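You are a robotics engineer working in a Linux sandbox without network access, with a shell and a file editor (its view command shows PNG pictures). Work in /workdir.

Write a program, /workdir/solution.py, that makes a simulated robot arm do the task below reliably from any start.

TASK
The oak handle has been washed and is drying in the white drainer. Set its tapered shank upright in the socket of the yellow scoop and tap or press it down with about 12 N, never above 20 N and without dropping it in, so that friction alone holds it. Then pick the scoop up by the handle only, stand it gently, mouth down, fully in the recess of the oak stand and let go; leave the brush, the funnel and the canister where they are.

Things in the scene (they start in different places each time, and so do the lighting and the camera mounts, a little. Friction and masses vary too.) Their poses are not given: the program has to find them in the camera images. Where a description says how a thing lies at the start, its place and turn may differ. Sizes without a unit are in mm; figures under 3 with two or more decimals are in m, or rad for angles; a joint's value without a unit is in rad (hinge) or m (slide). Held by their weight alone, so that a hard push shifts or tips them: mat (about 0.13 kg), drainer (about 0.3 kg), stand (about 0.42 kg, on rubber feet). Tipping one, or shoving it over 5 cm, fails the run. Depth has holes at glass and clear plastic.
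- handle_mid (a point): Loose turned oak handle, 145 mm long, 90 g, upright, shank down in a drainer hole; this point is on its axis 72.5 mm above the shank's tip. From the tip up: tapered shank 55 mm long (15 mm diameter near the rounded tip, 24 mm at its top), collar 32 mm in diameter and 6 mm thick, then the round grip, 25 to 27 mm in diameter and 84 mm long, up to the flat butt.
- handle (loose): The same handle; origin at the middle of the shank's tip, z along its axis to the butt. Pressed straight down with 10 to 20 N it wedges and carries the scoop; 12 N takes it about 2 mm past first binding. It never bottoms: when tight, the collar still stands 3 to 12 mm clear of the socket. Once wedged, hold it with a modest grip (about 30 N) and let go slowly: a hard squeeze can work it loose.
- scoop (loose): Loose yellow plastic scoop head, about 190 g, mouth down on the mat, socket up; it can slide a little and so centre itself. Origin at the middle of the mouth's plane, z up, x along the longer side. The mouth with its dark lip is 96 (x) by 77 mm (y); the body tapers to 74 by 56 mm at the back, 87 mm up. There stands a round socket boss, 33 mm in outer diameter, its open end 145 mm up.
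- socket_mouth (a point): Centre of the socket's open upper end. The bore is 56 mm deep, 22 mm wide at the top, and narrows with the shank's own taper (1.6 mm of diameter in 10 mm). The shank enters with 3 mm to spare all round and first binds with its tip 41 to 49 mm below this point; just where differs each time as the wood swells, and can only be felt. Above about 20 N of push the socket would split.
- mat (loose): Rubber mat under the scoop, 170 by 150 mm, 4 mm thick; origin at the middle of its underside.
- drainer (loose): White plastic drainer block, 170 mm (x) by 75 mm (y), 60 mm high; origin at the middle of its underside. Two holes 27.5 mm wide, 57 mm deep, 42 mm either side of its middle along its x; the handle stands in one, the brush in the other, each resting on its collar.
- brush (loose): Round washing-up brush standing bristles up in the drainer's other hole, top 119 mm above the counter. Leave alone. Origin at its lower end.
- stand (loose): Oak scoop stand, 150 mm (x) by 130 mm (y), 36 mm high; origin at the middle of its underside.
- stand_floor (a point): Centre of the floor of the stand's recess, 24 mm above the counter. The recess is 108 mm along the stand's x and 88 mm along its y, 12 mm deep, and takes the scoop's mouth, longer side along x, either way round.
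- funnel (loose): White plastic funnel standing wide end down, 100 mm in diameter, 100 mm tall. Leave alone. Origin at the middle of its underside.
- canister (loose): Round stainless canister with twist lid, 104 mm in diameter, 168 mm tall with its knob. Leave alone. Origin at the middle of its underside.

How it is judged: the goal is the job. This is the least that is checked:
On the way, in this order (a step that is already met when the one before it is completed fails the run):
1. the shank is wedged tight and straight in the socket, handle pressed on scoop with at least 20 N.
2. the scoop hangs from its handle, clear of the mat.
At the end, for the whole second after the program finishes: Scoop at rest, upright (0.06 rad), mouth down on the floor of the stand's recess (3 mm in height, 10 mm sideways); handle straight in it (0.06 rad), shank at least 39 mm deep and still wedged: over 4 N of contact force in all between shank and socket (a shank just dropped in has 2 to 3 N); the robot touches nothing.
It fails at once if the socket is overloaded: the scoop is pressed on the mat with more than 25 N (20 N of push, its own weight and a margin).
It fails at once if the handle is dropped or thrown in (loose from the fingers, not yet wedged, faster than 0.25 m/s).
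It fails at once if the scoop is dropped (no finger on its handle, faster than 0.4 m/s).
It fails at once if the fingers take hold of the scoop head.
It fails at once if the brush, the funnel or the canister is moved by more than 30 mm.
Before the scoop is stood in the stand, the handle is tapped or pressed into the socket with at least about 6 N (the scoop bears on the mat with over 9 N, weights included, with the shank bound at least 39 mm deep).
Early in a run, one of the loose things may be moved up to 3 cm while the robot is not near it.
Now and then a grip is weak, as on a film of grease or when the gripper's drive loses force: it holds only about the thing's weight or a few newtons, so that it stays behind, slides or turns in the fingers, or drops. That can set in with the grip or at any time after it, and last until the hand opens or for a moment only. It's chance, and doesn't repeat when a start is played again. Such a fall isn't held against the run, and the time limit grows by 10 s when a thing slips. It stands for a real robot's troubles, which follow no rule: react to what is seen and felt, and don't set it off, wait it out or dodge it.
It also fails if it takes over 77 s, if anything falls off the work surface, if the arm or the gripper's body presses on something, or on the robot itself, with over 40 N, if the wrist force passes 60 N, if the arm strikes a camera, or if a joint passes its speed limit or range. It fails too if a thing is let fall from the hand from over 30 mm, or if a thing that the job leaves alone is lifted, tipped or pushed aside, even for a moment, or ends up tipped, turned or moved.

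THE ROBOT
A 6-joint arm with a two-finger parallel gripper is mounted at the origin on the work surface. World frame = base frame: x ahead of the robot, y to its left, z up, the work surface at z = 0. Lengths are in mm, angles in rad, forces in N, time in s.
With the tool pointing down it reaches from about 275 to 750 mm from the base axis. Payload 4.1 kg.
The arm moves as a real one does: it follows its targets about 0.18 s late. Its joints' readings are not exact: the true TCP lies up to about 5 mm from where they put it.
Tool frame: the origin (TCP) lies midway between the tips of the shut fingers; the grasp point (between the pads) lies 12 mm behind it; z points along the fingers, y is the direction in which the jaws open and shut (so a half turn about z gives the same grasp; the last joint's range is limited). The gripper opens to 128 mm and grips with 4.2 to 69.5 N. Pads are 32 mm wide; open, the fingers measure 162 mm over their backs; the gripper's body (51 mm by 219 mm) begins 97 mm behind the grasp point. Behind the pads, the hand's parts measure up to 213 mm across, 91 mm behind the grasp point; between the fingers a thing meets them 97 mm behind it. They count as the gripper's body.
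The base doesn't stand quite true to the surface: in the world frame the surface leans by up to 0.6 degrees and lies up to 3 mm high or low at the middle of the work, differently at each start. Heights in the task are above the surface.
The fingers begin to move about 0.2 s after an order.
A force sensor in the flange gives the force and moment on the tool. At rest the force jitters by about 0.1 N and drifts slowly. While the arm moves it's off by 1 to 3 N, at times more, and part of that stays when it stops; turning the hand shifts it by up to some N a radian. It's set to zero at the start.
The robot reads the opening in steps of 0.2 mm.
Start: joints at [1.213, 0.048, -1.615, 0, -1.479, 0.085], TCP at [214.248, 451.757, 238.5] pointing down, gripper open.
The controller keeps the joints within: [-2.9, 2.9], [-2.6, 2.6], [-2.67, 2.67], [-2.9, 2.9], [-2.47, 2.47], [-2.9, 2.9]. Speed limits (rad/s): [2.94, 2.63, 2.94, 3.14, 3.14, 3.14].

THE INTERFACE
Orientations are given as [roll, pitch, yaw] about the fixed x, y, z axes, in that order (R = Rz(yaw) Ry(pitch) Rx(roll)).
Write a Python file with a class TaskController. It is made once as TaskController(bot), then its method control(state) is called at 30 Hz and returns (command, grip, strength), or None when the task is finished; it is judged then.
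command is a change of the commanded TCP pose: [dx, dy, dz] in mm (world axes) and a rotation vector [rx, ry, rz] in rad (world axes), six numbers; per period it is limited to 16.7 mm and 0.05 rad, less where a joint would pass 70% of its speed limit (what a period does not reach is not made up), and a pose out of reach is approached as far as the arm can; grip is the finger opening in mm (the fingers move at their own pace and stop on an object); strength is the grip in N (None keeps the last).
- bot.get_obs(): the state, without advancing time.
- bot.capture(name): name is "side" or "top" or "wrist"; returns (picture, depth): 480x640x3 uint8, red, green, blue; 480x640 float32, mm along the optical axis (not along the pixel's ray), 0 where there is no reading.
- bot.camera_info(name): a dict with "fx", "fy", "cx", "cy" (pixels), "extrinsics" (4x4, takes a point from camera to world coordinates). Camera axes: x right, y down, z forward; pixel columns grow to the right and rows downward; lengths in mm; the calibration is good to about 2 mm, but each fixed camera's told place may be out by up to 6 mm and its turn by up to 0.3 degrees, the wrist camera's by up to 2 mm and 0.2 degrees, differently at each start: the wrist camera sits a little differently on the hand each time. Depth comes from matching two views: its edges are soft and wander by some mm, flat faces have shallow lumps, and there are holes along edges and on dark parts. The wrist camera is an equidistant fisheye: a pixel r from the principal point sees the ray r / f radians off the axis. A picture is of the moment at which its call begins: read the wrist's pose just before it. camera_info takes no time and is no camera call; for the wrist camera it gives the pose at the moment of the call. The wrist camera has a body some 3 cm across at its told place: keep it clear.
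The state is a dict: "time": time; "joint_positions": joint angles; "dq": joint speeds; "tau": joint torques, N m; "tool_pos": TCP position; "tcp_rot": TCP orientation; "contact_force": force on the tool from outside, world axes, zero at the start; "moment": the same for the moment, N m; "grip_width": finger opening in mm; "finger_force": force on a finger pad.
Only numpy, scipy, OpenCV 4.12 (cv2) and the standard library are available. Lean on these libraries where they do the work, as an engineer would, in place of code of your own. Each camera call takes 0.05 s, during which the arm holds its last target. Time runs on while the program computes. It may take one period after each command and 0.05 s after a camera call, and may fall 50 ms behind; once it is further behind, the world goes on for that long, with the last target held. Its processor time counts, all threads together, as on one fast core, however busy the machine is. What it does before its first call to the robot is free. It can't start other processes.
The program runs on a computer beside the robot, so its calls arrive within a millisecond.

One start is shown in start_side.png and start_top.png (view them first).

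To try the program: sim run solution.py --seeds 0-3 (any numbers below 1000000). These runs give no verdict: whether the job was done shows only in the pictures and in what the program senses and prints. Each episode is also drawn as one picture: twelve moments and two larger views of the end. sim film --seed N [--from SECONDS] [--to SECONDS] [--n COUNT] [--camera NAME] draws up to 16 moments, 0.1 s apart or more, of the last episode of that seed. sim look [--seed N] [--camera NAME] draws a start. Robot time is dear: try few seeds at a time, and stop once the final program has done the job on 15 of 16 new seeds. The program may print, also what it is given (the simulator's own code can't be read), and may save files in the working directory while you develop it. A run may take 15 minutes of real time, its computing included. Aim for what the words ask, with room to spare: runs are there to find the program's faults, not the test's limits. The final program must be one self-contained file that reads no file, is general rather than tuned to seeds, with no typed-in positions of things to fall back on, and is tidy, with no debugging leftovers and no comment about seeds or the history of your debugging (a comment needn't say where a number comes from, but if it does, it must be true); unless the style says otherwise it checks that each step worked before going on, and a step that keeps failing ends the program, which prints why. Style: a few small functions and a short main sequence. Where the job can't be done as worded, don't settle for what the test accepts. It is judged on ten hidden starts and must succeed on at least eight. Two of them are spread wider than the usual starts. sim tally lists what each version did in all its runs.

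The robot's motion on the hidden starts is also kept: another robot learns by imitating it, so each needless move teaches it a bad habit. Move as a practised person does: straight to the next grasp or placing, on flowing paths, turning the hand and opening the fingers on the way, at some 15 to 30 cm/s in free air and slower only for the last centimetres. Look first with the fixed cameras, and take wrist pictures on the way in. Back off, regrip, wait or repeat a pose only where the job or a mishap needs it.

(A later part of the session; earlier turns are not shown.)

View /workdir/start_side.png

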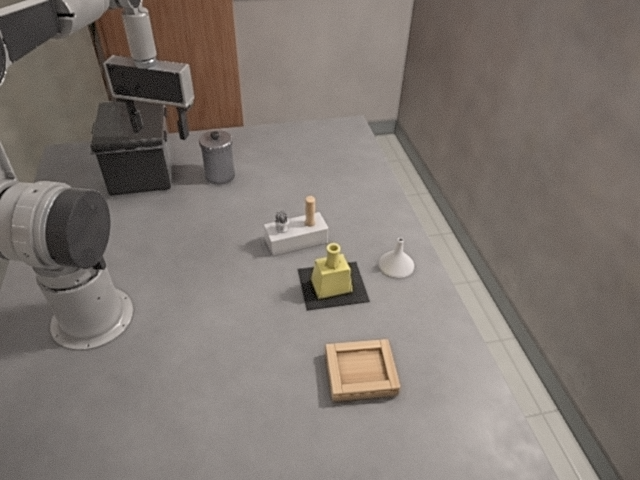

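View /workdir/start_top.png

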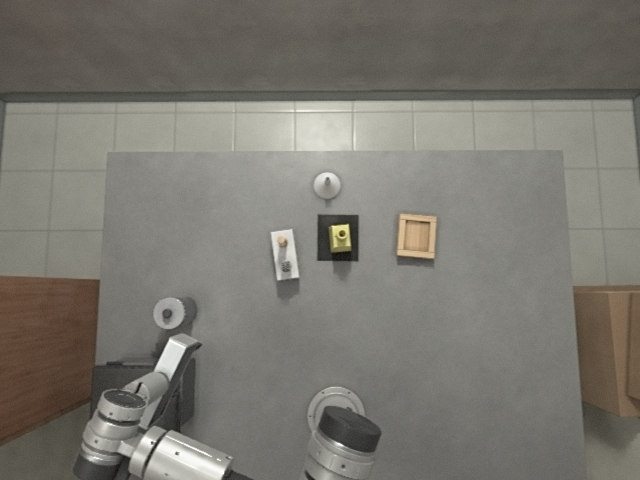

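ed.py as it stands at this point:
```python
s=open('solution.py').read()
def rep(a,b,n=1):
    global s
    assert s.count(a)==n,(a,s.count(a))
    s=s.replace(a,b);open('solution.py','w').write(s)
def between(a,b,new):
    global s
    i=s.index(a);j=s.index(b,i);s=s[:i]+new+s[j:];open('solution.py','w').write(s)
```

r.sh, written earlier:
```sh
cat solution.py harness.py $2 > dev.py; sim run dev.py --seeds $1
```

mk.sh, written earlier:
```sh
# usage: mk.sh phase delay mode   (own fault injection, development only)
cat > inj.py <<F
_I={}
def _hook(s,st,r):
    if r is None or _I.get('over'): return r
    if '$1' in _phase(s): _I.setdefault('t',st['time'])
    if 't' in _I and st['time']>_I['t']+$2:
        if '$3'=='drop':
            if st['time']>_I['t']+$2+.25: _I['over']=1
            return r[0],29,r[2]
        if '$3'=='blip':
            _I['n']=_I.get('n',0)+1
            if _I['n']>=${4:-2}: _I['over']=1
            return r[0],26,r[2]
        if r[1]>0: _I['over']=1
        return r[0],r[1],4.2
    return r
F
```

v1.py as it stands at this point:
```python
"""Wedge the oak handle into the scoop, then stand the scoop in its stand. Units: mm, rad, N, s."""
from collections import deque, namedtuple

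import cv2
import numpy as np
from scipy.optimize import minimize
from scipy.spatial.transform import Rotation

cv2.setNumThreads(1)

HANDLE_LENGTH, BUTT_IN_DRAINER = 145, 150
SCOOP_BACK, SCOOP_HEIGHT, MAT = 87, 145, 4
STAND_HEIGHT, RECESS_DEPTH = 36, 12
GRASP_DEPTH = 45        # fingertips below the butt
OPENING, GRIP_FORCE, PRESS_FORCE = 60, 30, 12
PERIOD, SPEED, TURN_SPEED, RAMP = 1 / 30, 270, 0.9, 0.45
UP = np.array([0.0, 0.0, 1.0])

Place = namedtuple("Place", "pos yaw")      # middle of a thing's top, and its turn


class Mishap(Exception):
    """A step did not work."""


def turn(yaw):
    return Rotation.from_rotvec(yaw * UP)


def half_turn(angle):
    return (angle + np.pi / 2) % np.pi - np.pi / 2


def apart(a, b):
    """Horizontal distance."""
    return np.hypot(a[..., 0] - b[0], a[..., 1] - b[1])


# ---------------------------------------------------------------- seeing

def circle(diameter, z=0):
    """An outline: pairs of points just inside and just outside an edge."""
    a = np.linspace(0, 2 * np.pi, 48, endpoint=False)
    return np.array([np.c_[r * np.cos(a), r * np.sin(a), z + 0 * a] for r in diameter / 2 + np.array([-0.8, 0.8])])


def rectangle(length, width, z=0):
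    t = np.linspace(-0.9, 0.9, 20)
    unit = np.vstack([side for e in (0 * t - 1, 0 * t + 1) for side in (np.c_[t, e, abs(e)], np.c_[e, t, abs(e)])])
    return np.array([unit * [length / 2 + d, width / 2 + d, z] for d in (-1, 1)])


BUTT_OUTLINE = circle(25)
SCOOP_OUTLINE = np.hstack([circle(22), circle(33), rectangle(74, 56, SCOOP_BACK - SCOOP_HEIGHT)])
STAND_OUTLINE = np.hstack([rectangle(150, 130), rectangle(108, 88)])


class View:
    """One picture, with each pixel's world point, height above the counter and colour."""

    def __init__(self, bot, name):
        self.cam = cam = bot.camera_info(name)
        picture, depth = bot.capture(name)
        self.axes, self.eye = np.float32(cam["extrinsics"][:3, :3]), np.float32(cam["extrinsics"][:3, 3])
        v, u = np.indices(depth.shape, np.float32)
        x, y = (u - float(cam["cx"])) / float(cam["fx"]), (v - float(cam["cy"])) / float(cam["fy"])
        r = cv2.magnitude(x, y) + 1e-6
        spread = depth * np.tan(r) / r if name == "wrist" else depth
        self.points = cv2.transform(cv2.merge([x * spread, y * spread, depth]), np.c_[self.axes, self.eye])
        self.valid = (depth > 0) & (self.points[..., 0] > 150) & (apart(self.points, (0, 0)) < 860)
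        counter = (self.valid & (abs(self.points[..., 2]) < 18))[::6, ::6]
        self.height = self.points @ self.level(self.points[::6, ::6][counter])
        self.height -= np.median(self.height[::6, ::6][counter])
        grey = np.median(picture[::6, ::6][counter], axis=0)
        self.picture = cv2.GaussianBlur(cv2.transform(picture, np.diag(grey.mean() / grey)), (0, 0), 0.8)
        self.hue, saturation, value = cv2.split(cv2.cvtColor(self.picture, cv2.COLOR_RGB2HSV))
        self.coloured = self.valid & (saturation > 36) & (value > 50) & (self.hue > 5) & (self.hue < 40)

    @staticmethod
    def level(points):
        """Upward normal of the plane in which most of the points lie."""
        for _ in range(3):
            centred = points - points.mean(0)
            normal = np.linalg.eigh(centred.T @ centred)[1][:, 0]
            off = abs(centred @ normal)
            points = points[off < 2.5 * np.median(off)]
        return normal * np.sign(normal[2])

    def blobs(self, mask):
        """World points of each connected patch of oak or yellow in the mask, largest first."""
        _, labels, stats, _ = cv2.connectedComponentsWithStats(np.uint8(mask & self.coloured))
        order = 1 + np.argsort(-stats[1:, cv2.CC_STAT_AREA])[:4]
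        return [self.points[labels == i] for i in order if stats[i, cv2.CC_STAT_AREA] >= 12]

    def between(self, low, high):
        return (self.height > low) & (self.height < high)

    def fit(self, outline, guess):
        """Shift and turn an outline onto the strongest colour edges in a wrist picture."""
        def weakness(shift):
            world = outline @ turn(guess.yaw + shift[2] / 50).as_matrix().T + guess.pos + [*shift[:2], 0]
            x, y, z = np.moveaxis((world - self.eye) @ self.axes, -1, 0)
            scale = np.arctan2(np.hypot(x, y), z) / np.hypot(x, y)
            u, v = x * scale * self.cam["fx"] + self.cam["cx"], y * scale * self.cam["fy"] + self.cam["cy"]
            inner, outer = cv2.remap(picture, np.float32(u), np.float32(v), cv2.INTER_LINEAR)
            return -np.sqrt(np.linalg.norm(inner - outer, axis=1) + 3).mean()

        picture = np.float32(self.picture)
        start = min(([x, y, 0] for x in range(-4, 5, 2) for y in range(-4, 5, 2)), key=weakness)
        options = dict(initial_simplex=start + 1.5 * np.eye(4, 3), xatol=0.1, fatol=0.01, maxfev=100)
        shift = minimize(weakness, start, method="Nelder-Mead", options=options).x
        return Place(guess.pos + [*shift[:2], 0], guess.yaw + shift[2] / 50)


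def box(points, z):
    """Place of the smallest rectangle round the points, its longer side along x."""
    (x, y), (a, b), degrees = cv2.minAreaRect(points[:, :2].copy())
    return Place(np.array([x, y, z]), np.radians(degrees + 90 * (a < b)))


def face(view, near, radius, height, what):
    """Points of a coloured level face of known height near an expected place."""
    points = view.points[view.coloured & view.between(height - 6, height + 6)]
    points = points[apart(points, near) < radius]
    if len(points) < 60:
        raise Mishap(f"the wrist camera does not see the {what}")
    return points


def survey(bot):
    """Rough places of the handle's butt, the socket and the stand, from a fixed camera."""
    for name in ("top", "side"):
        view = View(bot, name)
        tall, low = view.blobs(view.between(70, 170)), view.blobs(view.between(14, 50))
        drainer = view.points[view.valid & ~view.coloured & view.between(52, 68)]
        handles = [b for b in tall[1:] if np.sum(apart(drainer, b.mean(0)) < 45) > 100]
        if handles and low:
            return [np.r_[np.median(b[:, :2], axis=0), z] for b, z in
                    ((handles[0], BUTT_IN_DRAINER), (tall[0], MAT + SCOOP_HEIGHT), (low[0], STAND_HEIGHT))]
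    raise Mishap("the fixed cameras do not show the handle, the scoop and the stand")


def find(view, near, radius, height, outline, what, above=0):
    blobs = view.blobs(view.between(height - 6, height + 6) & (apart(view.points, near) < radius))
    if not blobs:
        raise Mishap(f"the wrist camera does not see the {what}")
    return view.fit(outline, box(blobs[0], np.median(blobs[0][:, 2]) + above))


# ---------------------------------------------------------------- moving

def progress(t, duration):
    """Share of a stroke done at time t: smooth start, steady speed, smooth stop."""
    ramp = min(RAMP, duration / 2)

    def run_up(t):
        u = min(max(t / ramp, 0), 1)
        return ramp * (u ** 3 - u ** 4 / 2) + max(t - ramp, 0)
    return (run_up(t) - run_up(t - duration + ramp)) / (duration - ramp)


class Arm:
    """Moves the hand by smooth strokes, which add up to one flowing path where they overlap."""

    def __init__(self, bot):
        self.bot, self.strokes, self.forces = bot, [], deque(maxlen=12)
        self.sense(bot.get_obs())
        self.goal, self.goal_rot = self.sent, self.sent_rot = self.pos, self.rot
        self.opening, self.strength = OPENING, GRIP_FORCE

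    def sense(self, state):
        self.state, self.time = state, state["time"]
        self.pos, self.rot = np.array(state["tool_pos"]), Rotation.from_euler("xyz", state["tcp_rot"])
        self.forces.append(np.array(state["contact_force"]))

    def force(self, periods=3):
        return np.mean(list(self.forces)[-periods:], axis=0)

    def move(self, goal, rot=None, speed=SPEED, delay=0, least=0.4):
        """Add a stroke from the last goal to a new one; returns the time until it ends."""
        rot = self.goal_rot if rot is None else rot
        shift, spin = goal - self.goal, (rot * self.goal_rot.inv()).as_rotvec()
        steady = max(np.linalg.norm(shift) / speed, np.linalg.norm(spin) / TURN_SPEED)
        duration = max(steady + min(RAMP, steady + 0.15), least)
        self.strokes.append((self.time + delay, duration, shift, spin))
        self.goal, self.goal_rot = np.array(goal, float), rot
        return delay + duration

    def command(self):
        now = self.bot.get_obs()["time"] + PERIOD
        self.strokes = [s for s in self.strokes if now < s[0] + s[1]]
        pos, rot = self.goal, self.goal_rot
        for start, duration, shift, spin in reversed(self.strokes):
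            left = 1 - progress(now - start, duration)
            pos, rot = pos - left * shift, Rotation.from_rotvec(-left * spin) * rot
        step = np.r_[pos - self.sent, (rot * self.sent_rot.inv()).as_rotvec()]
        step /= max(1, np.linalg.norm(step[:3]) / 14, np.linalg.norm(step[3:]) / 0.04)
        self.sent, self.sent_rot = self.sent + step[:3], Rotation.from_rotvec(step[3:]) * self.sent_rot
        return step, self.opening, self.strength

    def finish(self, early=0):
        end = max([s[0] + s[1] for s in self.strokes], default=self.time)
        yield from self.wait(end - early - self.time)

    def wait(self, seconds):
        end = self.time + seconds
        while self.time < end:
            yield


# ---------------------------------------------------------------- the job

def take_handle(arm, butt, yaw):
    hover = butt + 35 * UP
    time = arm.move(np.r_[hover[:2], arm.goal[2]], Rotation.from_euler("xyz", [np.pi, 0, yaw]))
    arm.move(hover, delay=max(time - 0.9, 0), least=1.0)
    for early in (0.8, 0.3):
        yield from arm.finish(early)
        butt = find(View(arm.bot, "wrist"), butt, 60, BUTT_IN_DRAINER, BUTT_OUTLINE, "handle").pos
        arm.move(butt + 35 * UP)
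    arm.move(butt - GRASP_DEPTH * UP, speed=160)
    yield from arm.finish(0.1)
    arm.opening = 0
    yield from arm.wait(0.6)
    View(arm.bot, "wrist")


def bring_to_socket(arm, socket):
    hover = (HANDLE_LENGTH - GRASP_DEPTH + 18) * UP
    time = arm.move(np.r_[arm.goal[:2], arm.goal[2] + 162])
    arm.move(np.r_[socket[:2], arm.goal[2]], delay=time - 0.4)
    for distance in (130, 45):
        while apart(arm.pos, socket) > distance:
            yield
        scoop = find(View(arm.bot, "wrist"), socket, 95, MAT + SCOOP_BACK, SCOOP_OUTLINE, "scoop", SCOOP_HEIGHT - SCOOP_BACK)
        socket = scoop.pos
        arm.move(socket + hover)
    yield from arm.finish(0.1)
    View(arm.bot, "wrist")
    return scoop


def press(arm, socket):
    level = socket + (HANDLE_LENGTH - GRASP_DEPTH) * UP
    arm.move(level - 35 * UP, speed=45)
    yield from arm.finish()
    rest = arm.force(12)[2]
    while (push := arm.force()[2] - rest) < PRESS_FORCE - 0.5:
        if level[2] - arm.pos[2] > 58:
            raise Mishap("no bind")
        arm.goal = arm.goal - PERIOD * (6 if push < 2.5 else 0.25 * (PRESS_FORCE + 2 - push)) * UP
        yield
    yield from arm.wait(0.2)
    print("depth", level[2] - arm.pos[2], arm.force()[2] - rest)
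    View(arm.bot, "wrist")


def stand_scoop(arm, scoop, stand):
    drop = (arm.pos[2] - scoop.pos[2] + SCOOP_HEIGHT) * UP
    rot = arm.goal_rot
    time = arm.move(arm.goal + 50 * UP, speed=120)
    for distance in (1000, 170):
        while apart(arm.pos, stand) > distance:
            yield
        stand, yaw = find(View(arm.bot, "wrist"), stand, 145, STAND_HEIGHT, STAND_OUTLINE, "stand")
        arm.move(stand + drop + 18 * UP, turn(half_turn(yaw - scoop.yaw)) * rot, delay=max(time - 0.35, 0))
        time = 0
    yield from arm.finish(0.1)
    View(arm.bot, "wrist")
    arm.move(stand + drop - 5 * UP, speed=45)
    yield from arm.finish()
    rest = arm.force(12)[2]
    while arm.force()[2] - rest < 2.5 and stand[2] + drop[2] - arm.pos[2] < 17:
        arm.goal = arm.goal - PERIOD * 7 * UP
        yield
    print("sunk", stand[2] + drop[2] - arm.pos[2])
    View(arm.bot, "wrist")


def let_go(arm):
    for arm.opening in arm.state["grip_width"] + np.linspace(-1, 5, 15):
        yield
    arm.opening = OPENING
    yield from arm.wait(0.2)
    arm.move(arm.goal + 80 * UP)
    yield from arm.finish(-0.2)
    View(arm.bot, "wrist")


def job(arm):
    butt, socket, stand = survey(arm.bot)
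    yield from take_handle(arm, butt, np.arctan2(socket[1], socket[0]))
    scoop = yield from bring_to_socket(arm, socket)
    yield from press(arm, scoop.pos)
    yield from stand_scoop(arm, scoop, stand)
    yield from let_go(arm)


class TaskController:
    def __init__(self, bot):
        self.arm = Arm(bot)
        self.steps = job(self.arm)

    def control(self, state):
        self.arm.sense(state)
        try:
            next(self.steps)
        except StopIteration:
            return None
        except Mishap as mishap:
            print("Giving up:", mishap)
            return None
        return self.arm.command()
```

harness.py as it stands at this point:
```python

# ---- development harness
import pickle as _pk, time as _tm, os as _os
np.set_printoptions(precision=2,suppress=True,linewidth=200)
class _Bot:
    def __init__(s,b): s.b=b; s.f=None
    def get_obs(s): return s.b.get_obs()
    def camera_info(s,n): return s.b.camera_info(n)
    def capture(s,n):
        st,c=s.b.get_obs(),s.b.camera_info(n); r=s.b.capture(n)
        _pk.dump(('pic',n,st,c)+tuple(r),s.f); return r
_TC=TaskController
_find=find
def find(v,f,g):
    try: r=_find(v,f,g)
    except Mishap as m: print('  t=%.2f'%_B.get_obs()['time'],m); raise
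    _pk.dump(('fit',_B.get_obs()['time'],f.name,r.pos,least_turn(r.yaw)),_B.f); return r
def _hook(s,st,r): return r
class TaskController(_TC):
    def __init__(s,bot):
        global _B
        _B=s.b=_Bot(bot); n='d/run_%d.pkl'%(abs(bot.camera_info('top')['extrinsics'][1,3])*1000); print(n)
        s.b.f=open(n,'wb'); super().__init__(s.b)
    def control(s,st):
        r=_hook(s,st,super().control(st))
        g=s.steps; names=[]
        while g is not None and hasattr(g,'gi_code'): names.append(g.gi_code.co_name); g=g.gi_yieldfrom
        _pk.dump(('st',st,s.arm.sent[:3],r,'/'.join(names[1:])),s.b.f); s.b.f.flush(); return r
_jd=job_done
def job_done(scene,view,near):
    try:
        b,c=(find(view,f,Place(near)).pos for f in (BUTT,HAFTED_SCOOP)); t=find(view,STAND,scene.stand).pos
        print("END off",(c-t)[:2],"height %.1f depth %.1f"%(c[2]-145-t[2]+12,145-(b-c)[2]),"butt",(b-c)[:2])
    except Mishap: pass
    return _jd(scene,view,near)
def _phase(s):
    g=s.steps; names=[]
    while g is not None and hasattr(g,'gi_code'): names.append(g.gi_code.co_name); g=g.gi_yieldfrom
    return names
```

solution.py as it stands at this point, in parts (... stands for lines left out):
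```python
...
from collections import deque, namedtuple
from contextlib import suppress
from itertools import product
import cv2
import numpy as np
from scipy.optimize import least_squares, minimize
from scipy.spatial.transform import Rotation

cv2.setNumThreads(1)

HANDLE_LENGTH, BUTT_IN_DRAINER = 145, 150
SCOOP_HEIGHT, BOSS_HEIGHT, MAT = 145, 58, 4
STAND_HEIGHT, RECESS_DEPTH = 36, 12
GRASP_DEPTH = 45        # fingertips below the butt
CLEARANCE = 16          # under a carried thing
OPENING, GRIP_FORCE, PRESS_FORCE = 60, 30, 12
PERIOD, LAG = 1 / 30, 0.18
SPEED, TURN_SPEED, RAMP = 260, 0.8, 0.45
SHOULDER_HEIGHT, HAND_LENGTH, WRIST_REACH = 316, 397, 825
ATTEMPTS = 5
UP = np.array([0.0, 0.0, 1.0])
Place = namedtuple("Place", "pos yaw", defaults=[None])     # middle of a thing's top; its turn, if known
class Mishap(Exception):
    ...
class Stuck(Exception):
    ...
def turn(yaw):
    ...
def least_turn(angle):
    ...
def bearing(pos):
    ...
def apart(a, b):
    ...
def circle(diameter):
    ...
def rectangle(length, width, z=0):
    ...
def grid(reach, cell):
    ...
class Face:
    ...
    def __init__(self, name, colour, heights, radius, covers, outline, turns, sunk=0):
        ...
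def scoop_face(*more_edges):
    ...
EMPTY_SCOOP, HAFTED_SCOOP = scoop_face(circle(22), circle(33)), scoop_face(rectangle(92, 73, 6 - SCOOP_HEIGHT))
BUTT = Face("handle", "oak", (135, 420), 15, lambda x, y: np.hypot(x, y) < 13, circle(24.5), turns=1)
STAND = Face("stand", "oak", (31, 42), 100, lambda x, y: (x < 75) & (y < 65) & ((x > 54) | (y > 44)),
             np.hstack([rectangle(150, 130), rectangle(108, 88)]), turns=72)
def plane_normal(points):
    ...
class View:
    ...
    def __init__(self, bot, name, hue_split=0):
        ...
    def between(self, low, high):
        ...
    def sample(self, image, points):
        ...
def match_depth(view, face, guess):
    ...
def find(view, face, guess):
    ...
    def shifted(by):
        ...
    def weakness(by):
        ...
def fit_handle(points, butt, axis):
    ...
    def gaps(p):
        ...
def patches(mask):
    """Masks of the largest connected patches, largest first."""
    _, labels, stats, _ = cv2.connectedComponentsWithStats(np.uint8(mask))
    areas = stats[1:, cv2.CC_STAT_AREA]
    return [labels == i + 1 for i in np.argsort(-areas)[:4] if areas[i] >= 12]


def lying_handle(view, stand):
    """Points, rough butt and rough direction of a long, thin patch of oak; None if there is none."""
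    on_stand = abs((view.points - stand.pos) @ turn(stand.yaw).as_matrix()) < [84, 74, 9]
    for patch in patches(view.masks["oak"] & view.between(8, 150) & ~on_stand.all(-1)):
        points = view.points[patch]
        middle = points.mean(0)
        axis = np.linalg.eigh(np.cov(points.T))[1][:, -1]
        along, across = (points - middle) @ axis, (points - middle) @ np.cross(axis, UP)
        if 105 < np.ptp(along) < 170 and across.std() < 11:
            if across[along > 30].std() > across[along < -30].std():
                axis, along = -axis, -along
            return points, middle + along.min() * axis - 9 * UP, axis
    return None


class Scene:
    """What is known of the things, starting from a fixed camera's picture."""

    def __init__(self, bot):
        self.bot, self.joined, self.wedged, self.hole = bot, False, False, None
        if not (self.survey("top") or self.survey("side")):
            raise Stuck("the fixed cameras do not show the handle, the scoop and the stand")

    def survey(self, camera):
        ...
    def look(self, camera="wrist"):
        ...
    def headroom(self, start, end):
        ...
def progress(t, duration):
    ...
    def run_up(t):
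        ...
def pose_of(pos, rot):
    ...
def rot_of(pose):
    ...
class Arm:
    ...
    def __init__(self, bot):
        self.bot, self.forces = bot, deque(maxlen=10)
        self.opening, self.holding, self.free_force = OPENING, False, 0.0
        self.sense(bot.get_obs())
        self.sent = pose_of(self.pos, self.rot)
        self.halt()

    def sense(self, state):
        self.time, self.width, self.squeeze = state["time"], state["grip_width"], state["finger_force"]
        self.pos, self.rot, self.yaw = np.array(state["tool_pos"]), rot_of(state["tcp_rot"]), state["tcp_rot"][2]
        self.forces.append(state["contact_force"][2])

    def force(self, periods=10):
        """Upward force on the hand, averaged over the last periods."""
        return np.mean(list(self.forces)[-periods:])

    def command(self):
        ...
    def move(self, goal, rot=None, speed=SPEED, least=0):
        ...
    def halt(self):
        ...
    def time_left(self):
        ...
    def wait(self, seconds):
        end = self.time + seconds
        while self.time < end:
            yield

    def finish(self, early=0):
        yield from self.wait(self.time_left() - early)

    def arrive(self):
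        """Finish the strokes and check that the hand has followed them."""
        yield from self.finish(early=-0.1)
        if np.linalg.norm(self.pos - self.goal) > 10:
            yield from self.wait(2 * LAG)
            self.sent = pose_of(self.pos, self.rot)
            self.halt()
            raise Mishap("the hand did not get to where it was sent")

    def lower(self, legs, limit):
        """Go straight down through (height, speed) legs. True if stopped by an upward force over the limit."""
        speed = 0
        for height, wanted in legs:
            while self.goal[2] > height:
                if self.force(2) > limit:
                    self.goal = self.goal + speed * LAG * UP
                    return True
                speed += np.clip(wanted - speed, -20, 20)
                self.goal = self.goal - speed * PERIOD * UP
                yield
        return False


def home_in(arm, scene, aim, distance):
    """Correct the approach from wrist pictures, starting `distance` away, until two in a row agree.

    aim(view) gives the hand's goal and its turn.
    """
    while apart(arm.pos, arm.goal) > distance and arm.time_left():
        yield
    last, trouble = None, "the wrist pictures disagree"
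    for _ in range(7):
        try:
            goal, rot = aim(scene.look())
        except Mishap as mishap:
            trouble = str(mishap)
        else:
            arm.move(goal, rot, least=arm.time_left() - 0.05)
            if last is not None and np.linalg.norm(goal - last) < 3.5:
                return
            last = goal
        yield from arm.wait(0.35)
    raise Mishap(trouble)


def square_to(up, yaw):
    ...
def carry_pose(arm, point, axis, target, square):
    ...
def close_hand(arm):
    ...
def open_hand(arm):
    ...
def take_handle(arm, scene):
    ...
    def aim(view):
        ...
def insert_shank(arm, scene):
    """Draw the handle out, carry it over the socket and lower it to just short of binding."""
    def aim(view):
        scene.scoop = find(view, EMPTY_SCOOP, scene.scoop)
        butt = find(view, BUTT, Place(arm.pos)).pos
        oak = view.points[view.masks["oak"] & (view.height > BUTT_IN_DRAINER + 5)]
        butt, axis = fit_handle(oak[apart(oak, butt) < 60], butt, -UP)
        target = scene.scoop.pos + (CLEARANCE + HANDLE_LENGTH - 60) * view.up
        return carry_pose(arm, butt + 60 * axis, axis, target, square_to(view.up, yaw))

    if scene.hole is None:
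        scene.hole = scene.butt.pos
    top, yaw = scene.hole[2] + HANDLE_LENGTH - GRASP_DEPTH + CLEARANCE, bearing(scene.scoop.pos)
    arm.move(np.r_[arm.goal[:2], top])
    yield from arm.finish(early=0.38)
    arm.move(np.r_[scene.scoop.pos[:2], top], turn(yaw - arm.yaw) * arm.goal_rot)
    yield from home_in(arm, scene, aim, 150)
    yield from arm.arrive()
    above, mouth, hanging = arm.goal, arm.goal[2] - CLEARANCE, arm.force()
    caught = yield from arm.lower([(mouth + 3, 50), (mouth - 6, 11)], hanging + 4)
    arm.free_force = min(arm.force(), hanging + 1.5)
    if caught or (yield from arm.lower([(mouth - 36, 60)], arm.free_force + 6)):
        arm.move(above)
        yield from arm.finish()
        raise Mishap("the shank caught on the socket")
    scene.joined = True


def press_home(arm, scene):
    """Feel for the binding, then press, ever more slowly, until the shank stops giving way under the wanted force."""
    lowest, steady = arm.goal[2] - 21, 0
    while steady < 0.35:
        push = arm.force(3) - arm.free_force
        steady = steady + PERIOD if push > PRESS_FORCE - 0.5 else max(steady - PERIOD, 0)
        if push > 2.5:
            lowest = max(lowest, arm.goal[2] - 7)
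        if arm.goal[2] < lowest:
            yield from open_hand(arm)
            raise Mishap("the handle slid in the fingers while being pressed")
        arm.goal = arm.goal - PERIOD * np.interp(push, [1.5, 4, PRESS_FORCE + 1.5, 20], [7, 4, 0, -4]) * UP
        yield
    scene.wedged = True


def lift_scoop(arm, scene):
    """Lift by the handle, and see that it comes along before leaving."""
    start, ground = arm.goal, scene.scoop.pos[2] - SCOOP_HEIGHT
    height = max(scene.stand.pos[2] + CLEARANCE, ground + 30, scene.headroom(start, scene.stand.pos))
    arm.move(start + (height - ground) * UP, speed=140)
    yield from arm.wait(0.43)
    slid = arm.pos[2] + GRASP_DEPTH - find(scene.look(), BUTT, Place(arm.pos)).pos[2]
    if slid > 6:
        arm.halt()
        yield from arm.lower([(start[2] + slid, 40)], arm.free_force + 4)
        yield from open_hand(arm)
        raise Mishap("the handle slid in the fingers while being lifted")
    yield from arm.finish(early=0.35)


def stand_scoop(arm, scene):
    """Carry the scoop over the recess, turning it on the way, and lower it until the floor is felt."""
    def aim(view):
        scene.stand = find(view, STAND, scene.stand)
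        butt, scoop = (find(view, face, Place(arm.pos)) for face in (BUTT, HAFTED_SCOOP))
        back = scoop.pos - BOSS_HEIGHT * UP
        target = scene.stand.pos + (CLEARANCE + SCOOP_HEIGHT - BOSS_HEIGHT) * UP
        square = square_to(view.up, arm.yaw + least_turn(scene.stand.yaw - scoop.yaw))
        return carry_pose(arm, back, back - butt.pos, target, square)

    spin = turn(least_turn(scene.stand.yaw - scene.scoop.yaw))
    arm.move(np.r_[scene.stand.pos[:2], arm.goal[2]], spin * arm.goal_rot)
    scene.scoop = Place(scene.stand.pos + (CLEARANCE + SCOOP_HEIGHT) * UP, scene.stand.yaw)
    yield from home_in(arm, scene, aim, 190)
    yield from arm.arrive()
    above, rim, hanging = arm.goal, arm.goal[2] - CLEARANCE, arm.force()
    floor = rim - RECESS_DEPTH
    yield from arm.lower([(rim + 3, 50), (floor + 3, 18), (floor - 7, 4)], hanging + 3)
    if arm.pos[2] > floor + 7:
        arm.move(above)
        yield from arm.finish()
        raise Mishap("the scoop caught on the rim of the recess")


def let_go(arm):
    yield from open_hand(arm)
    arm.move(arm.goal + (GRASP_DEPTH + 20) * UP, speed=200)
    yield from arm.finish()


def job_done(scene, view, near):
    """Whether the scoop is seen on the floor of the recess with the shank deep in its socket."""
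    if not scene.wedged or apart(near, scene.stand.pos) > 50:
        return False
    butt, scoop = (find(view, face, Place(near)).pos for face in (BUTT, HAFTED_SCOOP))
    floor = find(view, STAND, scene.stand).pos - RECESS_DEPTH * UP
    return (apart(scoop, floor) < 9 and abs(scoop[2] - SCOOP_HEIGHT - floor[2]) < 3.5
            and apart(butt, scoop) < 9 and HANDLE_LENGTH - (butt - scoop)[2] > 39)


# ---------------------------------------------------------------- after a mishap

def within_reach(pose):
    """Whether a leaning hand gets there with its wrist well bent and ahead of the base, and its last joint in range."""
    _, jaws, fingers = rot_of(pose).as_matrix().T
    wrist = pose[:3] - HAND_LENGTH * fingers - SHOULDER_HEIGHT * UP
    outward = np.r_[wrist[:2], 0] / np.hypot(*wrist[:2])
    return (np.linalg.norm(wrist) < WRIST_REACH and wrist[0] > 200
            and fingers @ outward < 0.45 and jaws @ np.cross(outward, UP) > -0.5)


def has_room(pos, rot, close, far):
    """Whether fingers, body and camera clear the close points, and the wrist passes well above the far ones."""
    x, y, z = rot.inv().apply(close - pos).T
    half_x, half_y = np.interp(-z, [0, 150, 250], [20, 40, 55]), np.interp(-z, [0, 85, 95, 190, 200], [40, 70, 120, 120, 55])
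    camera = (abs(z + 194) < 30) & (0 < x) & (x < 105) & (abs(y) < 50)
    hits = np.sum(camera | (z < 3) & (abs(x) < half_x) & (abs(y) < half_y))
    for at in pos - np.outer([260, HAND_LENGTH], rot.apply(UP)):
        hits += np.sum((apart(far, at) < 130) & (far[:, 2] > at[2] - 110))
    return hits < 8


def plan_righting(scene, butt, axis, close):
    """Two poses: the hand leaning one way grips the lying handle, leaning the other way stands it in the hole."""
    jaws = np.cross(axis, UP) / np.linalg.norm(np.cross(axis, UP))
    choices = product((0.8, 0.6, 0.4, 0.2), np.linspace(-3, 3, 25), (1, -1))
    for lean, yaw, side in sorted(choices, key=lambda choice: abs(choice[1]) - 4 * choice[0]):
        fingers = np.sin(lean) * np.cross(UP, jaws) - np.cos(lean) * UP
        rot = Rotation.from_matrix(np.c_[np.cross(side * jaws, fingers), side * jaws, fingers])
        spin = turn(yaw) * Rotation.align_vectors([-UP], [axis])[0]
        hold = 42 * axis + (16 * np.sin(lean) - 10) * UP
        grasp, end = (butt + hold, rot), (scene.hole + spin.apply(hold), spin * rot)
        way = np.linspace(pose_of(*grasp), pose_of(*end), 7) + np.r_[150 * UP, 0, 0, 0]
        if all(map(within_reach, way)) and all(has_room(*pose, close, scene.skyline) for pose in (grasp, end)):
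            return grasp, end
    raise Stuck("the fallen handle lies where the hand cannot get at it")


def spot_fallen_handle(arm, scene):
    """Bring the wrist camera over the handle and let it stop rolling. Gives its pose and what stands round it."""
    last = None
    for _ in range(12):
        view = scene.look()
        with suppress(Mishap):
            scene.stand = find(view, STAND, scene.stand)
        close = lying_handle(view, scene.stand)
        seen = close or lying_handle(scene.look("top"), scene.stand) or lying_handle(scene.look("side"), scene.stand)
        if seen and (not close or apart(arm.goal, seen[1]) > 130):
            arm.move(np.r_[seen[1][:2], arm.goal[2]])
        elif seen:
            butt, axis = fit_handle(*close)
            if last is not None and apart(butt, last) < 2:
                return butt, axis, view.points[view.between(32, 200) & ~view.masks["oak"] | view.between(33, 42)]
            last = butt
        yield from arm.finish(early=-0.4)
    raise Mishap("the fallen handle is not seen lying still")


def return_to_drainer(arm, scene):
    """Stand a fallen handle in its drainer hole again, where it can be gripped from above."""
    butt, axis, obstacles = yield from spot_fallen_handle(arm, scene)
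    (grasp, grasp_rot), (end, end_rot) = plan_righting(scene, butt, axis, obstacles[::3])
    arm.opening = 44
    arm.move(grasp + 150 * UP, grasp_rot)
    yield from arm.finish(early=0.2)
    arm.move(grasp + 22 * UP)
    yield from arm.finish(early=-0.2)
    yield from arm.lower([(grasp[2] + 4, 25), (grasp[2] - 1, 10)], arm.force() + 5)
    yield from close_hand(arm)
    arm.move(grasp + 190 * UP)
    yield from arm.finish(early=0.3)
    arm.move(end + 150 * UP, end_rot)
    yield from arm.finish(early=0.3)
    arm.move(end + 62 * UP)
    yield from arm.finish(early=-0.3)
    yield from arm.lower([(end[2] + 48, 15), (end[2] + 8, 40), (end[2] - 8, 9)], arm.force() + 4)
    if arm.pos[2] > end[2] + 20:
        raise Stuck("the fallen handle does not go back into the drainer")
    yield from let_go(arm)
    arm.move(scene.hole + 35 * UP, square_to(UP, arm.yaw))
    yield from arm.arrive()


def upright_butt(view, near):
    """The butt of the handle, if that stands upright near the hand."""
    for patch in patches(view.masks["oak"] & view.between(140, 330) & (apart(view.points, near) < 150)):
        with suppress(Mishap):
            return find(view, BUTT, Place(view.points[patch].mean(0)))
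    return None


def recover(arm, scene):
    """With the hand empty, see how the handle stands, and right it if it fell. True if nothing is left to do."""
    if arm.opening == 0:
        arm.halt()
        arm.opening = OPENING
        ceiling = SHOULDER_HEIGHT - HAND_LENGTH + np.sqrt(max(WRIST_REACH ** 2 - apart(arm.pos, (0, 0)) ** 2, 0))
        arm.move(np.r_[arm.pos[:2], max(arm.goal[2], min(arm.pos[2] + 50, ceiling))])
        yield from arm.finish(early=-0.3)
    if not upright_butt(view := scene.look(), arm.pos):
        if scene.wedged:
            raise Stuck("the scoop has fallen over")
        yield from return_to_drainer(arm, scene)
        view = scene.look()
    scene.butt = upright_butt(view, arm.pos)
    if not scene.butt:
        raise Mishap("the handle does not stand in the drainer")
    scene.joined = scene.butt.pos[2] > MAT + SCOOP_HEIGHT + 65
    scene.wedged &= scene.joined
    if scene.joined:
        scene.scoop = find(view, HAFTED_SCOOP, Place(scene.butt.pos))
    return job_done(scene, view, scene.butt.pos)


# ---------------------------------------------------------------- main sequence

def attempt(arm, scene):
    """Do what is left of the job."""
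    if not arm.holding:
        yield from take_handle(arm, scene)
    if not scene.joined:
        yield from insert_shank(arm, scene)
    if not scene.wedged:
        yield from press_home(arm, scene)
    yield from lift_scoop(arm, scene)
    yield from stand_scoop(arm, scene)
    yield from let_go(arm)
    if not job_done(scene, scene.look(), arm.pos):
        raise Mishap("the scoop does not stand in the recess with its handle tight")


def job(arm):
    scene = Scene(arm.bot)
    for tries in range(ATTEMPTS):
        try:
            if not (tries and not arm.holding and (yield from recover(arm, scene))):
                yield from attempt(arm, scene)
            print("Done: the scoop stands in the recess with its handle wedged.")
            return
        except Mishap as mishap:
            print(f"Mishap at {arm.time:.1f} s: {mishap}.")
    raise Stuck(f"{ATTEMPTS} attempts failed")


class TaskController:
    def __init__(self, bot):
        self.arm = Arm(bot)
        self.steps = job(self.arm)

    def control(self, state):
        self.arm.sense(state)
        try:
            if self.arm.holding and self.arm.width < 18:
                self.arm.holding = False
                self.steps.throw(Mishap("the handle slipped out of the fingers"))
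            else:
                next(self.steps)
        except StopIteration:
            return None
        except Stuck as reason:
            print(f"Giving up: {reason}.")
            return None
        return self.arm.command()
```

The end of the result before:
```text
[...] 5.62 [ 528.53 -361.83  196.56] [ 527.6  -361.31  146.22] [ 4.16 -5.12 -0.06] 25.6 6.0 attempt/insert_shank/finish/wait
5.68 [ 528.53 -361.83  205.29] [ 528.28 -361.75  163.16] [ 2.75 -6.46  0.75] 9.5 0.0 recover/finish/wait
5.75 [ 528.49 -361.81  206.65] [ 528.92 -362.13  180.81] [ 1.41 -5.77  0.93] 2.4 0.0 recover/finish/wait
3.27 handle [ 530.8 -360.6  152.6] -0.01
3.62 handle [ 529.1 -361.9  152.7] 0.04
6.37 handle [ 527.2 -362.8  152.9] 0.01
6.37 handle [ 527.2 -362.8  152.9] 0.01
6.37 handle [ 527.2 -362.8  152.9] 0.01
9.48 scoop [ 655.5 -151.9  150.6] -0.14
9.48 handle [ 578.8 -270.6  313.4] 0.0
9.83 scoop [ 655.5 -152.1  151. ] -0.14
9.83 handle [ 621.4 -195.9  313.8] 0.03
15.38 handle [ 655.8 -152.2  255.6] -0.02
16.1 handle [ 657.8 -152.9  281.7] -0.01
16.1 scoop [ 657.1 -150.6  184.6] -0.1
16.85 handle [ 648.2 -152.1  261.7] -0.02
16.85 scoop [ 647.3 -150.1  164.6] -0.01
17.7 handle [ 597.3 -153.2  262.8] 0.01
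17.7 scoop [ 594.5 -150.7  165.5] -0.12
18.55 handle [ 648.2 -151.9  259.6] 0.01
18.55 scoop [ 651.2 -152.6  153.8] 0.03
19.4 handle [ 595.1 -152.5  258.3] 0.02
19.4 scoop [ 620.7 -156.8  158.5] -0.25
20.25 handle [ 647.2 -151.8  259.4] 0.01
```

```bash
cd /workdir; python3 - <<'E'
from ed import *
rep('self.forces.append(state["contact_force"][2])','self.forces.append(np.array(state["contact_force"]))')
rep('''"""Upward force on the hand, averaged over the last periods."""
        return np.mean(list(self.forces)[-periods:])''','''"""Force on the hand, averaged over the last periods."""
        return np.mean(list(self.forces)[-periods:], axis=0)''')
rep("OPENING, False, 0.0","OPENING, False, np.zeros(3)")
between("    def arrive(self)","def home_in",'''    def arrive(self):
        """Finish the strokes and check that the hand has followed them."""
        yield from self.finish(early=-0.1)
        if np.linalg.norm(self.pos - self.goal) > 10:
            yield from self.wait(2 * LAG)
            self.sent = pose_of(self.pos, self.rot)
            self.halt()
            raise Mishap("the hand did not get to where it was sent")

    def lower(self, legs, limit):
        """Go straight down through (height, speed) legs. True if stopped by a rise in force of over `limit`."""
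        speed, before = 0, self.force()[2]
        for height, wanted in legs:
            self.free_force = self.force()
            while self.goal[2] > height:
                if self.force(2)[2] - before > limit:
                    self.goal = self.goal + speed * LAG * UP
                    return True
                speed += np.clip(wanted - speed, -20, 20)
                self.goal = self.goal - speed * PERIOD * UP
                yield
        return False


''')
rep("    for _ in range(7):\n        try:","    for _ in range(6):\n        try:")
between("    above, mouth, hanging =","        arm.move(above)",'''    above, mouth = arm.goal, arm.goal[2] - CLEARANCE
    if (yield from arm.lower([(mouth + 3, 50), (mouth - 6, 11), (mouth - 36, 60)], limit=5)):
''')
between("def press_home","# ---------------------------------------------------------------- after",'''def press_home(arm, scene):
    """Feel for the binding, then press, yielding sideways, until the shank bears the wanted force steadily."""
    lowest, steady = arm.goal[2] - 21, 0
    while steady < 0.35:
        *sideways, push = arm.force(3) - arm.free_force
        steady = steady + PERIOD if push > PRESS_FORCE - 0.5 else max(steady - PERIOD, 0)
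        velocity = -np.interp(push, [1.5, 4, PRESS_FORCE + 1, 20], [7, 4, 0, -4]) * UP
        if push > 2.5:
            velocity[:2] = np.clip(0.5 * np.array(sideways), -2, 2)
            lowest = max(lowest, arm.goal[2] - 7)
        if arm.goal[2] < lowest:
            yield from open_hand(arm)
            raise Mishap("the handle slid in the fingers while being pressed")
        arm.goal = arm.goal + PERIOD * velocity
        yield
    scene.wedged, scene.depth = True, None


def wedged_scoop(view, scene, near):
    """The butt's position and the scoop's place, checking that the shank is as deep as it was after pressing."""
    butt, scoop = find(view, BUTT, Place(near)).pos, find(view, HAFTED_SCOOP, Place(near))
    depth = HANDLE_LENGTH - (butt - scoop.pos)[2]
    scene.depth = scene.depth or depth
    if depth < max(LEAST_DEPTH, scene.depth - 1.5):
        raise Mishap("the shank has come loose in the socket")
    return butt, scoop


def lift_scoop(arm, scene):
    """Lift by the handle, and see that handle and scoop come along before leaving."""
    start, ground = arm.goal, scene.scoop.pos[2] - SCOOP_HEIGHT
    height = max(scene.stand.pos[2] + CLEARANCE, ground + CLEARANCE, scene.headroom(start, scene.stand.pos))
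    arm.move(start + (height - ground) * UP, speed=140)
    yield from arm.wait(0.43)
    butt, _ = wedged_scoop(scene.look(), scene, arm.pos)
    slid = arm.pos[2] + GRASP_DEPTH - butt[2]
    if slid > 6:
        arm.halt()
        yield from arm.wait(2 * LAG)
        yield from arm.lower([(start[2], 9)], limit=4)
        yield from open_hand(arm)
        raise Mishap("the handle slid in the fingers while being lifted")
    yield from arm.finish(early=0.35)


def stand_scoop(arm, scene):
    """Carry the scoop over the recess, turning it on the way, and lower it until the floor is felt."""
    def aim(view):
        scene.stand = find(view, STAND, scene.stand)
        butt, scoop = wedged_scoop(view, scene, arm.pos)
        back = scoop.pos - BOSS_HEIGHT * UP
        target = scene.stand.pos + (CLEARANCE + SCOOP_HEIGHT - BOSS_HEIGHT) * UP
        square = square_to(view.up, arm.yaw + least_turn(scene.stand.yaw - scoop.yaw))
        return carry_pose(arm, back, back - butt, target, square)

    spin = turn(least_turn(scene.stand.yaw - scene.scoop.yaw))
    arm.move(np.r_[scene.stand.pos[:2], arm.goal[2]], spin * arm.goal_rot)
    yield from home_in(arm, scene, aim, 190)
    yield from arm.arrive()
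    above, rim = arm.goal, arm.goal[2] - CLEARANCE
    floor = rim - RECESS_DEPTH
    yield from arm.lower([(rim + 3, 50), (floor + 3, 18), (floor - 7, 4)], limit=3)
    if arm.pos[2] > floor + 7:
        arm.move(above)
        yield from arm.finish()
        raise Mishap("the scoop caught on the rim of the recess")


def let_go(arm):
    yield from open_hand(arm)
    arm.move(arm.goal + (GRASP_DEPTH + 20) * UP, speed=200)
    yield from arm.finish()


def check_result(arm, scene):
    view = scene.look()
    butt, scoop = wedged_scoop(view, scene, arm.pos)
    floor = find(view, STAND, scene.stand).pos - RECESS_DEPTH * UP
    if apart(scoop.pos, floor) > 9 or apart(scoop.pos, butt) > 9 or abs(scoop.pos[2] - SCOOP_HEIGHT - floor[2]) > 3:
        raise Mishap("the scoop does not stand upright on the floor of the recess")


''')
rep("STAND_HEIGHT, RECESS_DEPTH = 36, 12\n","STAND_HEIGHT, RECESS_DEPTH = 36, 12\nLEAST_DEPTH, USUAL_DEPTH = 40, 48       # of the wedged shank in the socket\n")
between("    for at in pos - np.outer","    return hits",'''    for back, margin in ((260, 70), (HAND_LENGTH, 125)):
        at = pos - back * rot.apply(UP)
        hits += np.sum((apart(far, at) < margin) & (far[:, 2] > at[2] - margin))
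''')
rep("def plan_righting(scene, butt, axis, close):","def plan_righting(scene, butt, axis, close, home):")
rep("leaning the other way stands it in the hole.","leaning the other way stands it at home.")
rep("(scene.hole + spin.apply(hold)","(home + spin.apply(hold)")
between("def lying_handle","class Scene",'''def lying_handle(view, stand):
    """Points, rough butt and rough direction of a long, thin patch of oak, and whether the scoop is on its end."""
    on_stand = abs((view.points - stand.pos) @ turn(stand.yaw).as_matrix()) < [84, 74, 9]
    yellow = view.points[view.masks["yellow"]]
    for patch in patches(view.masks["oak"] & view.between(8, 150) & ~on_stand.all(-1)):
        points = view.points[patch]
        middle = points.mean(0)
        axis = np.linalg.eigh(np.cov(points.T))[1][:, -1]
        along, across = (points - middle) @ axis, (points - middle) @ np.cross(axis, UP)
        if 75 < np.ptp(along) < 170 and 4 < across.std() < 11:
            ahead, behind = (np.sum(np.linalg.norm(yellow - middle - d * axis, axis=1) < 25) for d in (75, -75))
            hafted = np.ptp(along) < 120 and max(ahead, behind) > len(points) / 6
            if behind > ahead if hafted else across[along > 30].std() > across[along < -30].std():
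                axis, along = -axis, -along
            return points, middle + along.min() * axis - 9 * UP, axis, hafted
    return None


''')
between("def spot_fallen_handle","class TaskController",'''def spot_fallen_handle(arm, scene):
    """Bring the wrist camera over the handle and let it stop rolling. Gives its pose and what stands round it."""
    last = None
    for _ in range(12):
        view = scene.look()
        with suppress(Mishap):
            scene.stand = find(view, STAND, scene.stand)
        close = lying_handle(view, scene.stand)
        seen = close or lying_handle(scene.look("top"), scene.stand) or lying_handle(scene.look("side"), scene.stand)
        if seen:
            points, butt, axis, scene.joined = seen
            if not close or apart(arm.goal, butt) > 130:
                arm.move(np.r_[butt[:2], arm.goal[2]])
            elif last is not None and apart(butt, last) < 4:
                obstacles = view.between(33, 42) | view.between(42, 200) & ~view.masks["oak"]
                beside = np.linalg.norm(np.cross(view.points[obstacles] - butt, axis), axis=1) > 22
                return *fit_handle(points, butt, axis), view.points[obstacles][beside][::3]
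            last = butt
        yield from arm.finish(early=-0.4)
    raise Stuck("the fallen handle is not seen lying still")


def right_handle(arm, scene):
    """Stand a fallen handle where it stood before: in the drainer, or with its scoop on the mat."""
    butt, axis, obstacles = yield from spot_fallen_handle(arm, scene)
    home = scene.scoop.pos + (HANDLE_LENGTH - USUAL_DEPTH) * UP if scene.joined else scene.hole
    (grasp, grasp_rot), (end, end_rot) = plan_righting(scene, butt, axis, obstacles, home)
    arm.opening = 44
    arm.move(grasp + 150 * UP, grasp_rot)
    yield from arm.finish(early=0.2)
    arm.move(grasp + 22 * UP)
    yield from arm.arrive()
    yield from arm.lower([(grasp[2] + 4, 25), (grasp[2] - 1, 10)], limit=5)
    yield from close_hand(arm)
    for goal, rot in ((grasp + 190 * UP, grasp_rot), (end + 150 * UP, end_rot), (end + 62 * UP, end_rot)):
        arm.move(goal, rot)
        yield from arm.finish(early=0.3)
    yield from arm.finish(early=-0.3)
    yield from arm.lower([(end[2] + 48, 15), (end[2] + 10, 40), (end[2] - 12, 9)], limit=4)
    if arm.pos[2] > end[2] + 20:
        raise Stuck("the fallen handle cannot be stood up again")
    yield from let_go(arm)
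    arm.move(home + 35 * UP, square_to(UP, arm.yaw))
    yield from arm.arrive()


def upright_butt(view, near):
    """The butt of the handle, if that stands upright near the hand."""
    for patch in patches(view.masks["oak"] & view.between(140, 330) & (apart(view.points, near) < 150)):
        with suppress(Mishap):
            return find(view, BUTT, Place(view.points[patch].mean(0)))
    return None


def rise_to_look(arm):
    arm.halt()
    ceiling = SHOULDER_HEIGHT - HAND_LENGTH + np.sqrt(max(WRIST_REACH ** 2 - apart(arm.pos, (0, 0)) ** 2, 0))
    arm.move(np.r_[arm.pos[:2], max(arm.goal[2], min(arm.pos[2] + 50, ceiling))])
    yield from arm.finish(early=-0.3)


def recover_handle(arm, scene):
    """With the hand empty, see where the handle stands, righting it first if it fell over."""
    if arm.opening == 0:
        arm.opening = OPENING
        yield from rise_to_look(arm)
    if not upright_butt(view := scene.look(), arm.pos):
        if scene.hole is None:
            raise Stuck("the handle does not stand in the drainer")
        yield from right_handle(arm, scene)
        view = scene.look()
    scene.butt = upright_butt(view, arm.pos)
    if not scene.butt:
        raise Mishap("the handle did not stay upright")
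    was_wedged, scene.wedged = scene.wedged, False
    scene.joined = scene.butt.pos[2] > MAT + SCOOP_HEIGHT + 65
    if scene.joined:
        scene.scoop = find(view, HAFTED_SCOOP, Place(scene.butt.pos))
        with suppress(Mishap):
            scene.wedged = was_wedged and bool(wedged_scoop(view, scene, scene.butt.pos))


def recover_scoop(arm, scene):
    """With the handle in the hand, see whether the scoop is still on it, and if not, where it stands."""
    with suppress(Mishap):
        _, scene.scoop = wedged_scoop(scene.look(), scene, arm.pos)
        return
    scene.joined = scene.wedged = False
    yield from rise_to_look(arm)
    for view in map(scene.look, ("wrist", "top", "side")):
        for patch in patches(view.masks["yellow"] & view.between(80, 190)):
            if patch.sum() > 150:
                scene.scoop = Place(np.median(view.points[patch], axis=0))
                return
    raise Stuck("the scoop came off the handle and is not seen standing")


# ---------------------------------------------------------------- main sequence

def attempt(arm, scene):
    """Do what is left of the job."""
    if not arm.holding:
        yield from take_handle(arm, scene)
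    if not scene.joined:
        yield from insert_shank(arm, scene)
    if not scene.wedged:
        yield from press_home(arm, scene)
    yield from lift_scoop(arm, scene)
    yield from stand_scoop(arm, scene)
    yield from let_go(arm)
    check_result(arm, scene)


def job(arm):
    scene = Scene(arm.bot)
    for mishaps in range(ATTEMPTS):
        try:
            if mishaps and not arm.holding:
                yield from recover_handle(arm, scene)
            elif scene.wedged:
                yield from recover_scoop(arm, scene)
            yield from attempt(arm, scene)
            print("Done: the scoop stands in the recess with its handle wedged.")
            return
        except Mishap as mishap:
            print(f"Mishap at {arm.time:.1f} s: {mishap}.")
    raise Stuck(f"{ATTEMPTS} attempts failed")


''')
between("    top, yaw = scene.hole[2]","    arm.move(np.r_[arm.goal[:2], top])",'''    top = max(scene.hole[2] + HANDLE_LENGTH - GRASP_DEPTH + CLEARANCE, arm.goal[2])
    yaw = bearing(scene.scoop.pos)
''')
h=open('harness.py').read()
h=h.replace("_jd=job_done\ndef job_done(scene,view,near):","_jd=wedged_scoop\ndef wedged_scoop(view,scene,near):\n    if _B.get_obs()['grip_width']<40: return _jd(view,scene,near)").replace("return _jd(scene,view,near)","return _jd(view,scene,near)")
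h=h.replace("        _pk.dump(('pic',n,st,c)+tuple(r),s.f); return r","        if s.f.tell()<55e6: _pk.dump(('pic',n,st,c)+tuple(r),s.f)\n        return r")
open('harness.py','w').write(h)
E
sh mk.sh stand_scoop 0.4 drop; sh r.sh 16,23,24 inj.py;  sh mk.sh stand_scoop 0.1 blip 4; sh r.sh 19,25,26 inj.py; sh mk.sh insert_shank 0.9 drop; sh r.sh 13,14 inj.py; ls -t pics | head -8
```

```text
seed 16: ran (40.72 s, 0.1 s of it while the program computed)
   {'wrist_N': 13.32, 'joint_speed': 0.37}
    d/run_51123.pkl
    Mishap at 12.0 s: the handle slipped out of the fingers.
      t=31.58 the stand is not in sight
    END off [-0.29 -0.27] height 0.3 depth 50.7 butt [2.49 0.21]
    Done: the scoop stands in the recess with its handle wedged.
     take_h 3.3 | insert 7.1 | press 10.5 peak 14.4 lat [-1.3  0.9] | lift_s 10.9 | stand 11.9 peak 4.2 | recove 31.5 | take_h 33.1 | lift_s 33.5 | stand 37.9 peak 4.9 | let_go 39.3 |  39.3 pics 15 WEAK 24.7-28.5 27.5
seed 23: ran (29.28 s, 0.12 s of it while the program computed)
   {'wrist_N': 15.03, 'joint_speed': 0.28}
    d/run_78937.pkl
    Mishap at 13.2 s: the handle slipped out of the fingers.
    END off [ 107.01 -353.33] height -13.3 depth 48.6 butt [-2.39 23.71]
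    Mishap at 16.3 s: the wrist pictures disagree.
    END off [ 107.29 -354.38] height -13.1 depth 48.5 butt [-1.46 21.83]
    Mishap at 22.9 s: the scoop caught on the rim of the recess.
    Mishap at 25.5 s: the wrist pictures disagree.
    Mishap at 28.0 s: the scoop caught on the rim of the recess.
    Giving up: 5 attempts failed.
     take_h 5.1 | insert 9.4 | press 11.7 peak 14.9 lat [-0.8 -0.8] | lift_s 12.2 | stand 13.2 peak 3.9 | recove 14.2 | take_h 19.2 | lift_s 19.7 | stand 22.8 peak 0.9 | lift_s 23.3 | stand 25.4 peak 0.8 | lift_s 25.9 | stand 27.9 peak 0.2 |  28.0 pics 26 WEAK 5.0-27.9 28.9
seed 24: ran (34.29 s, 0.12 s of it while the program computed)
   {'wrist_N': 14.05, 'joint_speed': 0.37}
    d/run_75350.pkl
      t=11.13 too little of the handle is in sight
    Mishap at 11.2 s: the handle slipped out of the fingers.
      t=12.22 too little of the handle is in sight
      t=12.22 too little of the handle is in sight
      t=12.22 too little of the handle is in sight
      t=31.08 too little of the handle is in sight
      t=31.08 too little of the handle is in sight
      t=31.08 too little of the handle is in sight
    Mishap at 31.0 s: the handle did not stay upright.
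      t=31.13 too little of the handle is in sight
      t=31.13 too little of the handle is in sight
      t=31.13 too little of the handle is in sight
      t=31.18 too little of the stand is in sight
    Giving up: the fallen handle lies where the hand cannot get at it.
3 run
     take_h 3.3 | insert 7.3 | press 9.6 peak 15.2 lat [-1.   0.2] | lift_s 10.1 | stand 11.1 peak 3.7 | recove 32.8 |  32.8 pics 16 WEAK 20.3-27.9 29.2
seed 19: ran (34.82 s)
   {'wrist_N': 13.91, 'joint_speed': 0.32}
    d/run_52544.pkl
      t=11.70 too little of the scoop is in sight
      t=12.05 too little of the scoop is in sight
      t=12.40 too little of the scoop is in sight
      t=12.75 too little of the scoop is in sight
      t=13.10 too little of the scoop is in sight
    Mishap at 13.4 s: too little of the scoop is in sight.
      t=13.45 too little of the scoop is in sight
    Mishap at 16.5 s: the wrist pictures disagree.
    Mishap at 22.5 s: the handle slid in the fingers while being pressed.
    Mishap at 24.0 s: the fingers did not close on the handle's grip.
      t=25.00 too little of the handle is in sight
      t=25.00 too little of the handle is in sight
      t=25.00 too little of the handle is in sight
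      t=25.00 too little of the handle is in sight
      t=27.93 the stand is not in sight
      t=28.35 the stand is not in sight
    Mishap at 33.5 s: the handle slipped out of the fingers.
    Giving up: 5 attempts failed.
     take_h 3.3 | insert 7.2 | press 10.1 peak 14.2 lat [-1.1  3.5] | lift_s 10.6 | stand 13.4 peak 0.5 | recove 14.4 | insert 18.8 | press 22.5 peak 1.4 lat [ 0.3 -0.2] | take_h 23.9 | recove 33.5 |  33.5 pics 26 WEAK 11.0-33.5 21.0
seed 25: ran (18.17 s, 0.06 s of it while the program computed)
   {'wrist_N': 13.31, 'joint_speed': 0.29}
    d/run_56697.pkl
    END off [0.82 0.09] height 0.2 depth 51.3 butt [1.86 0.79]
    Done: the scoop stands in the recess with its handle wedged.
     take_h 4.8 | insert 9.0 | press 11.9 peak 14.6 lat [-0.8 -0.4] | lift_s 12.3 | stand 15.3 peak 4.5 | let_go 16.7 |  16.8 pics 9 WEAK 12.7-12.8 1.7
seed 26: ran (32.36 s, 0.06 s of it while the program computed)
   {'wrist_N': 11.76, 'joint_speed': 0.35}
    d/run_85314.pkl
      t=6.57 too little of the scoop is in sight
      t=6.92 too little of the scoop is in sight
      t=15.42 the scoop is not in sight
      t=15.77 the scoop is not in sight
      t=16.12 the scoop is not in sight
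      t=16.50 the scoop is not in sight
      t=16.85 the scoop is not in sight
      t=17.23 the scoop is not in sight
    Mishap at 17.5 s: the scoop is not in sight.
      t=17.58 the scoop is not in sight
    END off [2.54 1.51] height 0.8 depth 48.5 butt [0.06 1.78]
    Done: the scoop stands in the recess with its handle wedged.
3 run
     take_h 4.9 | insert 9.5 | press 13.4 peak 13.3 lat [-0.6  0.4] | lift_s 13.9 | stand 17.5 peak 0.2 | recove 18.5 | insert 22.4 | press 25.3 peak 12.8 lat [0.1 2.2] | lift_s 25.7 | stand 29.5 peak 6.5 | let_go 30.9 |  30.9 pics 22 WEAK 14.4-14.5 2.0
seed 13: ran (9.02 s, 0.13 s of it while the program computed)
   {'wrist_N': 4.88, 'joint_speed': 0.16}
    d/run_60807.pkl
    Mishap at 4.6 s: the handle slipped out of the fingers.
    Giving up: the fallen handle lies where the hand cannot get at it.
     take_h 3.0 | insert 4.5 | recove 7.5 |  7.5 pics 7 
seed 14: ran (41.48 s, 0.06 s of it while the program computed)
   {'wrist_N': 12.69, 'joint_speed': 0.37}
    d/run_72815.pkl
    Mishap at 4.9 s: the handle slipped out of the fingers.
      t=7.43 too little of the stand is in sight
      t=7.85 too little of the stand is in sight
    Mishap at 32.7 s: the handle slid in the fingers while being pressed.
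    END off [-0.13  1.36] height -0.1 depth 46.2 butt [ 0.89 -0.25]
    Done: the scoop stands in the recess with its handle wedged.
2 run
     take_h 3.4 | insert 4.8 | recove 23.0 | take_h 24.5 | insert 29.0 | press 32.7 peak 5.5 lat [-0.1  0.1] | take_h 33.5 | press 34.8 peak 12.7 lat [0.6 1.6] | lift_s 35.3 | stand 38.6 peak 3.4 | let_go 40.0 |  40.1 pics 15 
film_48_14.png
film_48_13.png
film_46_26.png
film_46_25.png
film_46_19.png
film_43_24.png
film_43_23.png
film_43_16.png
```

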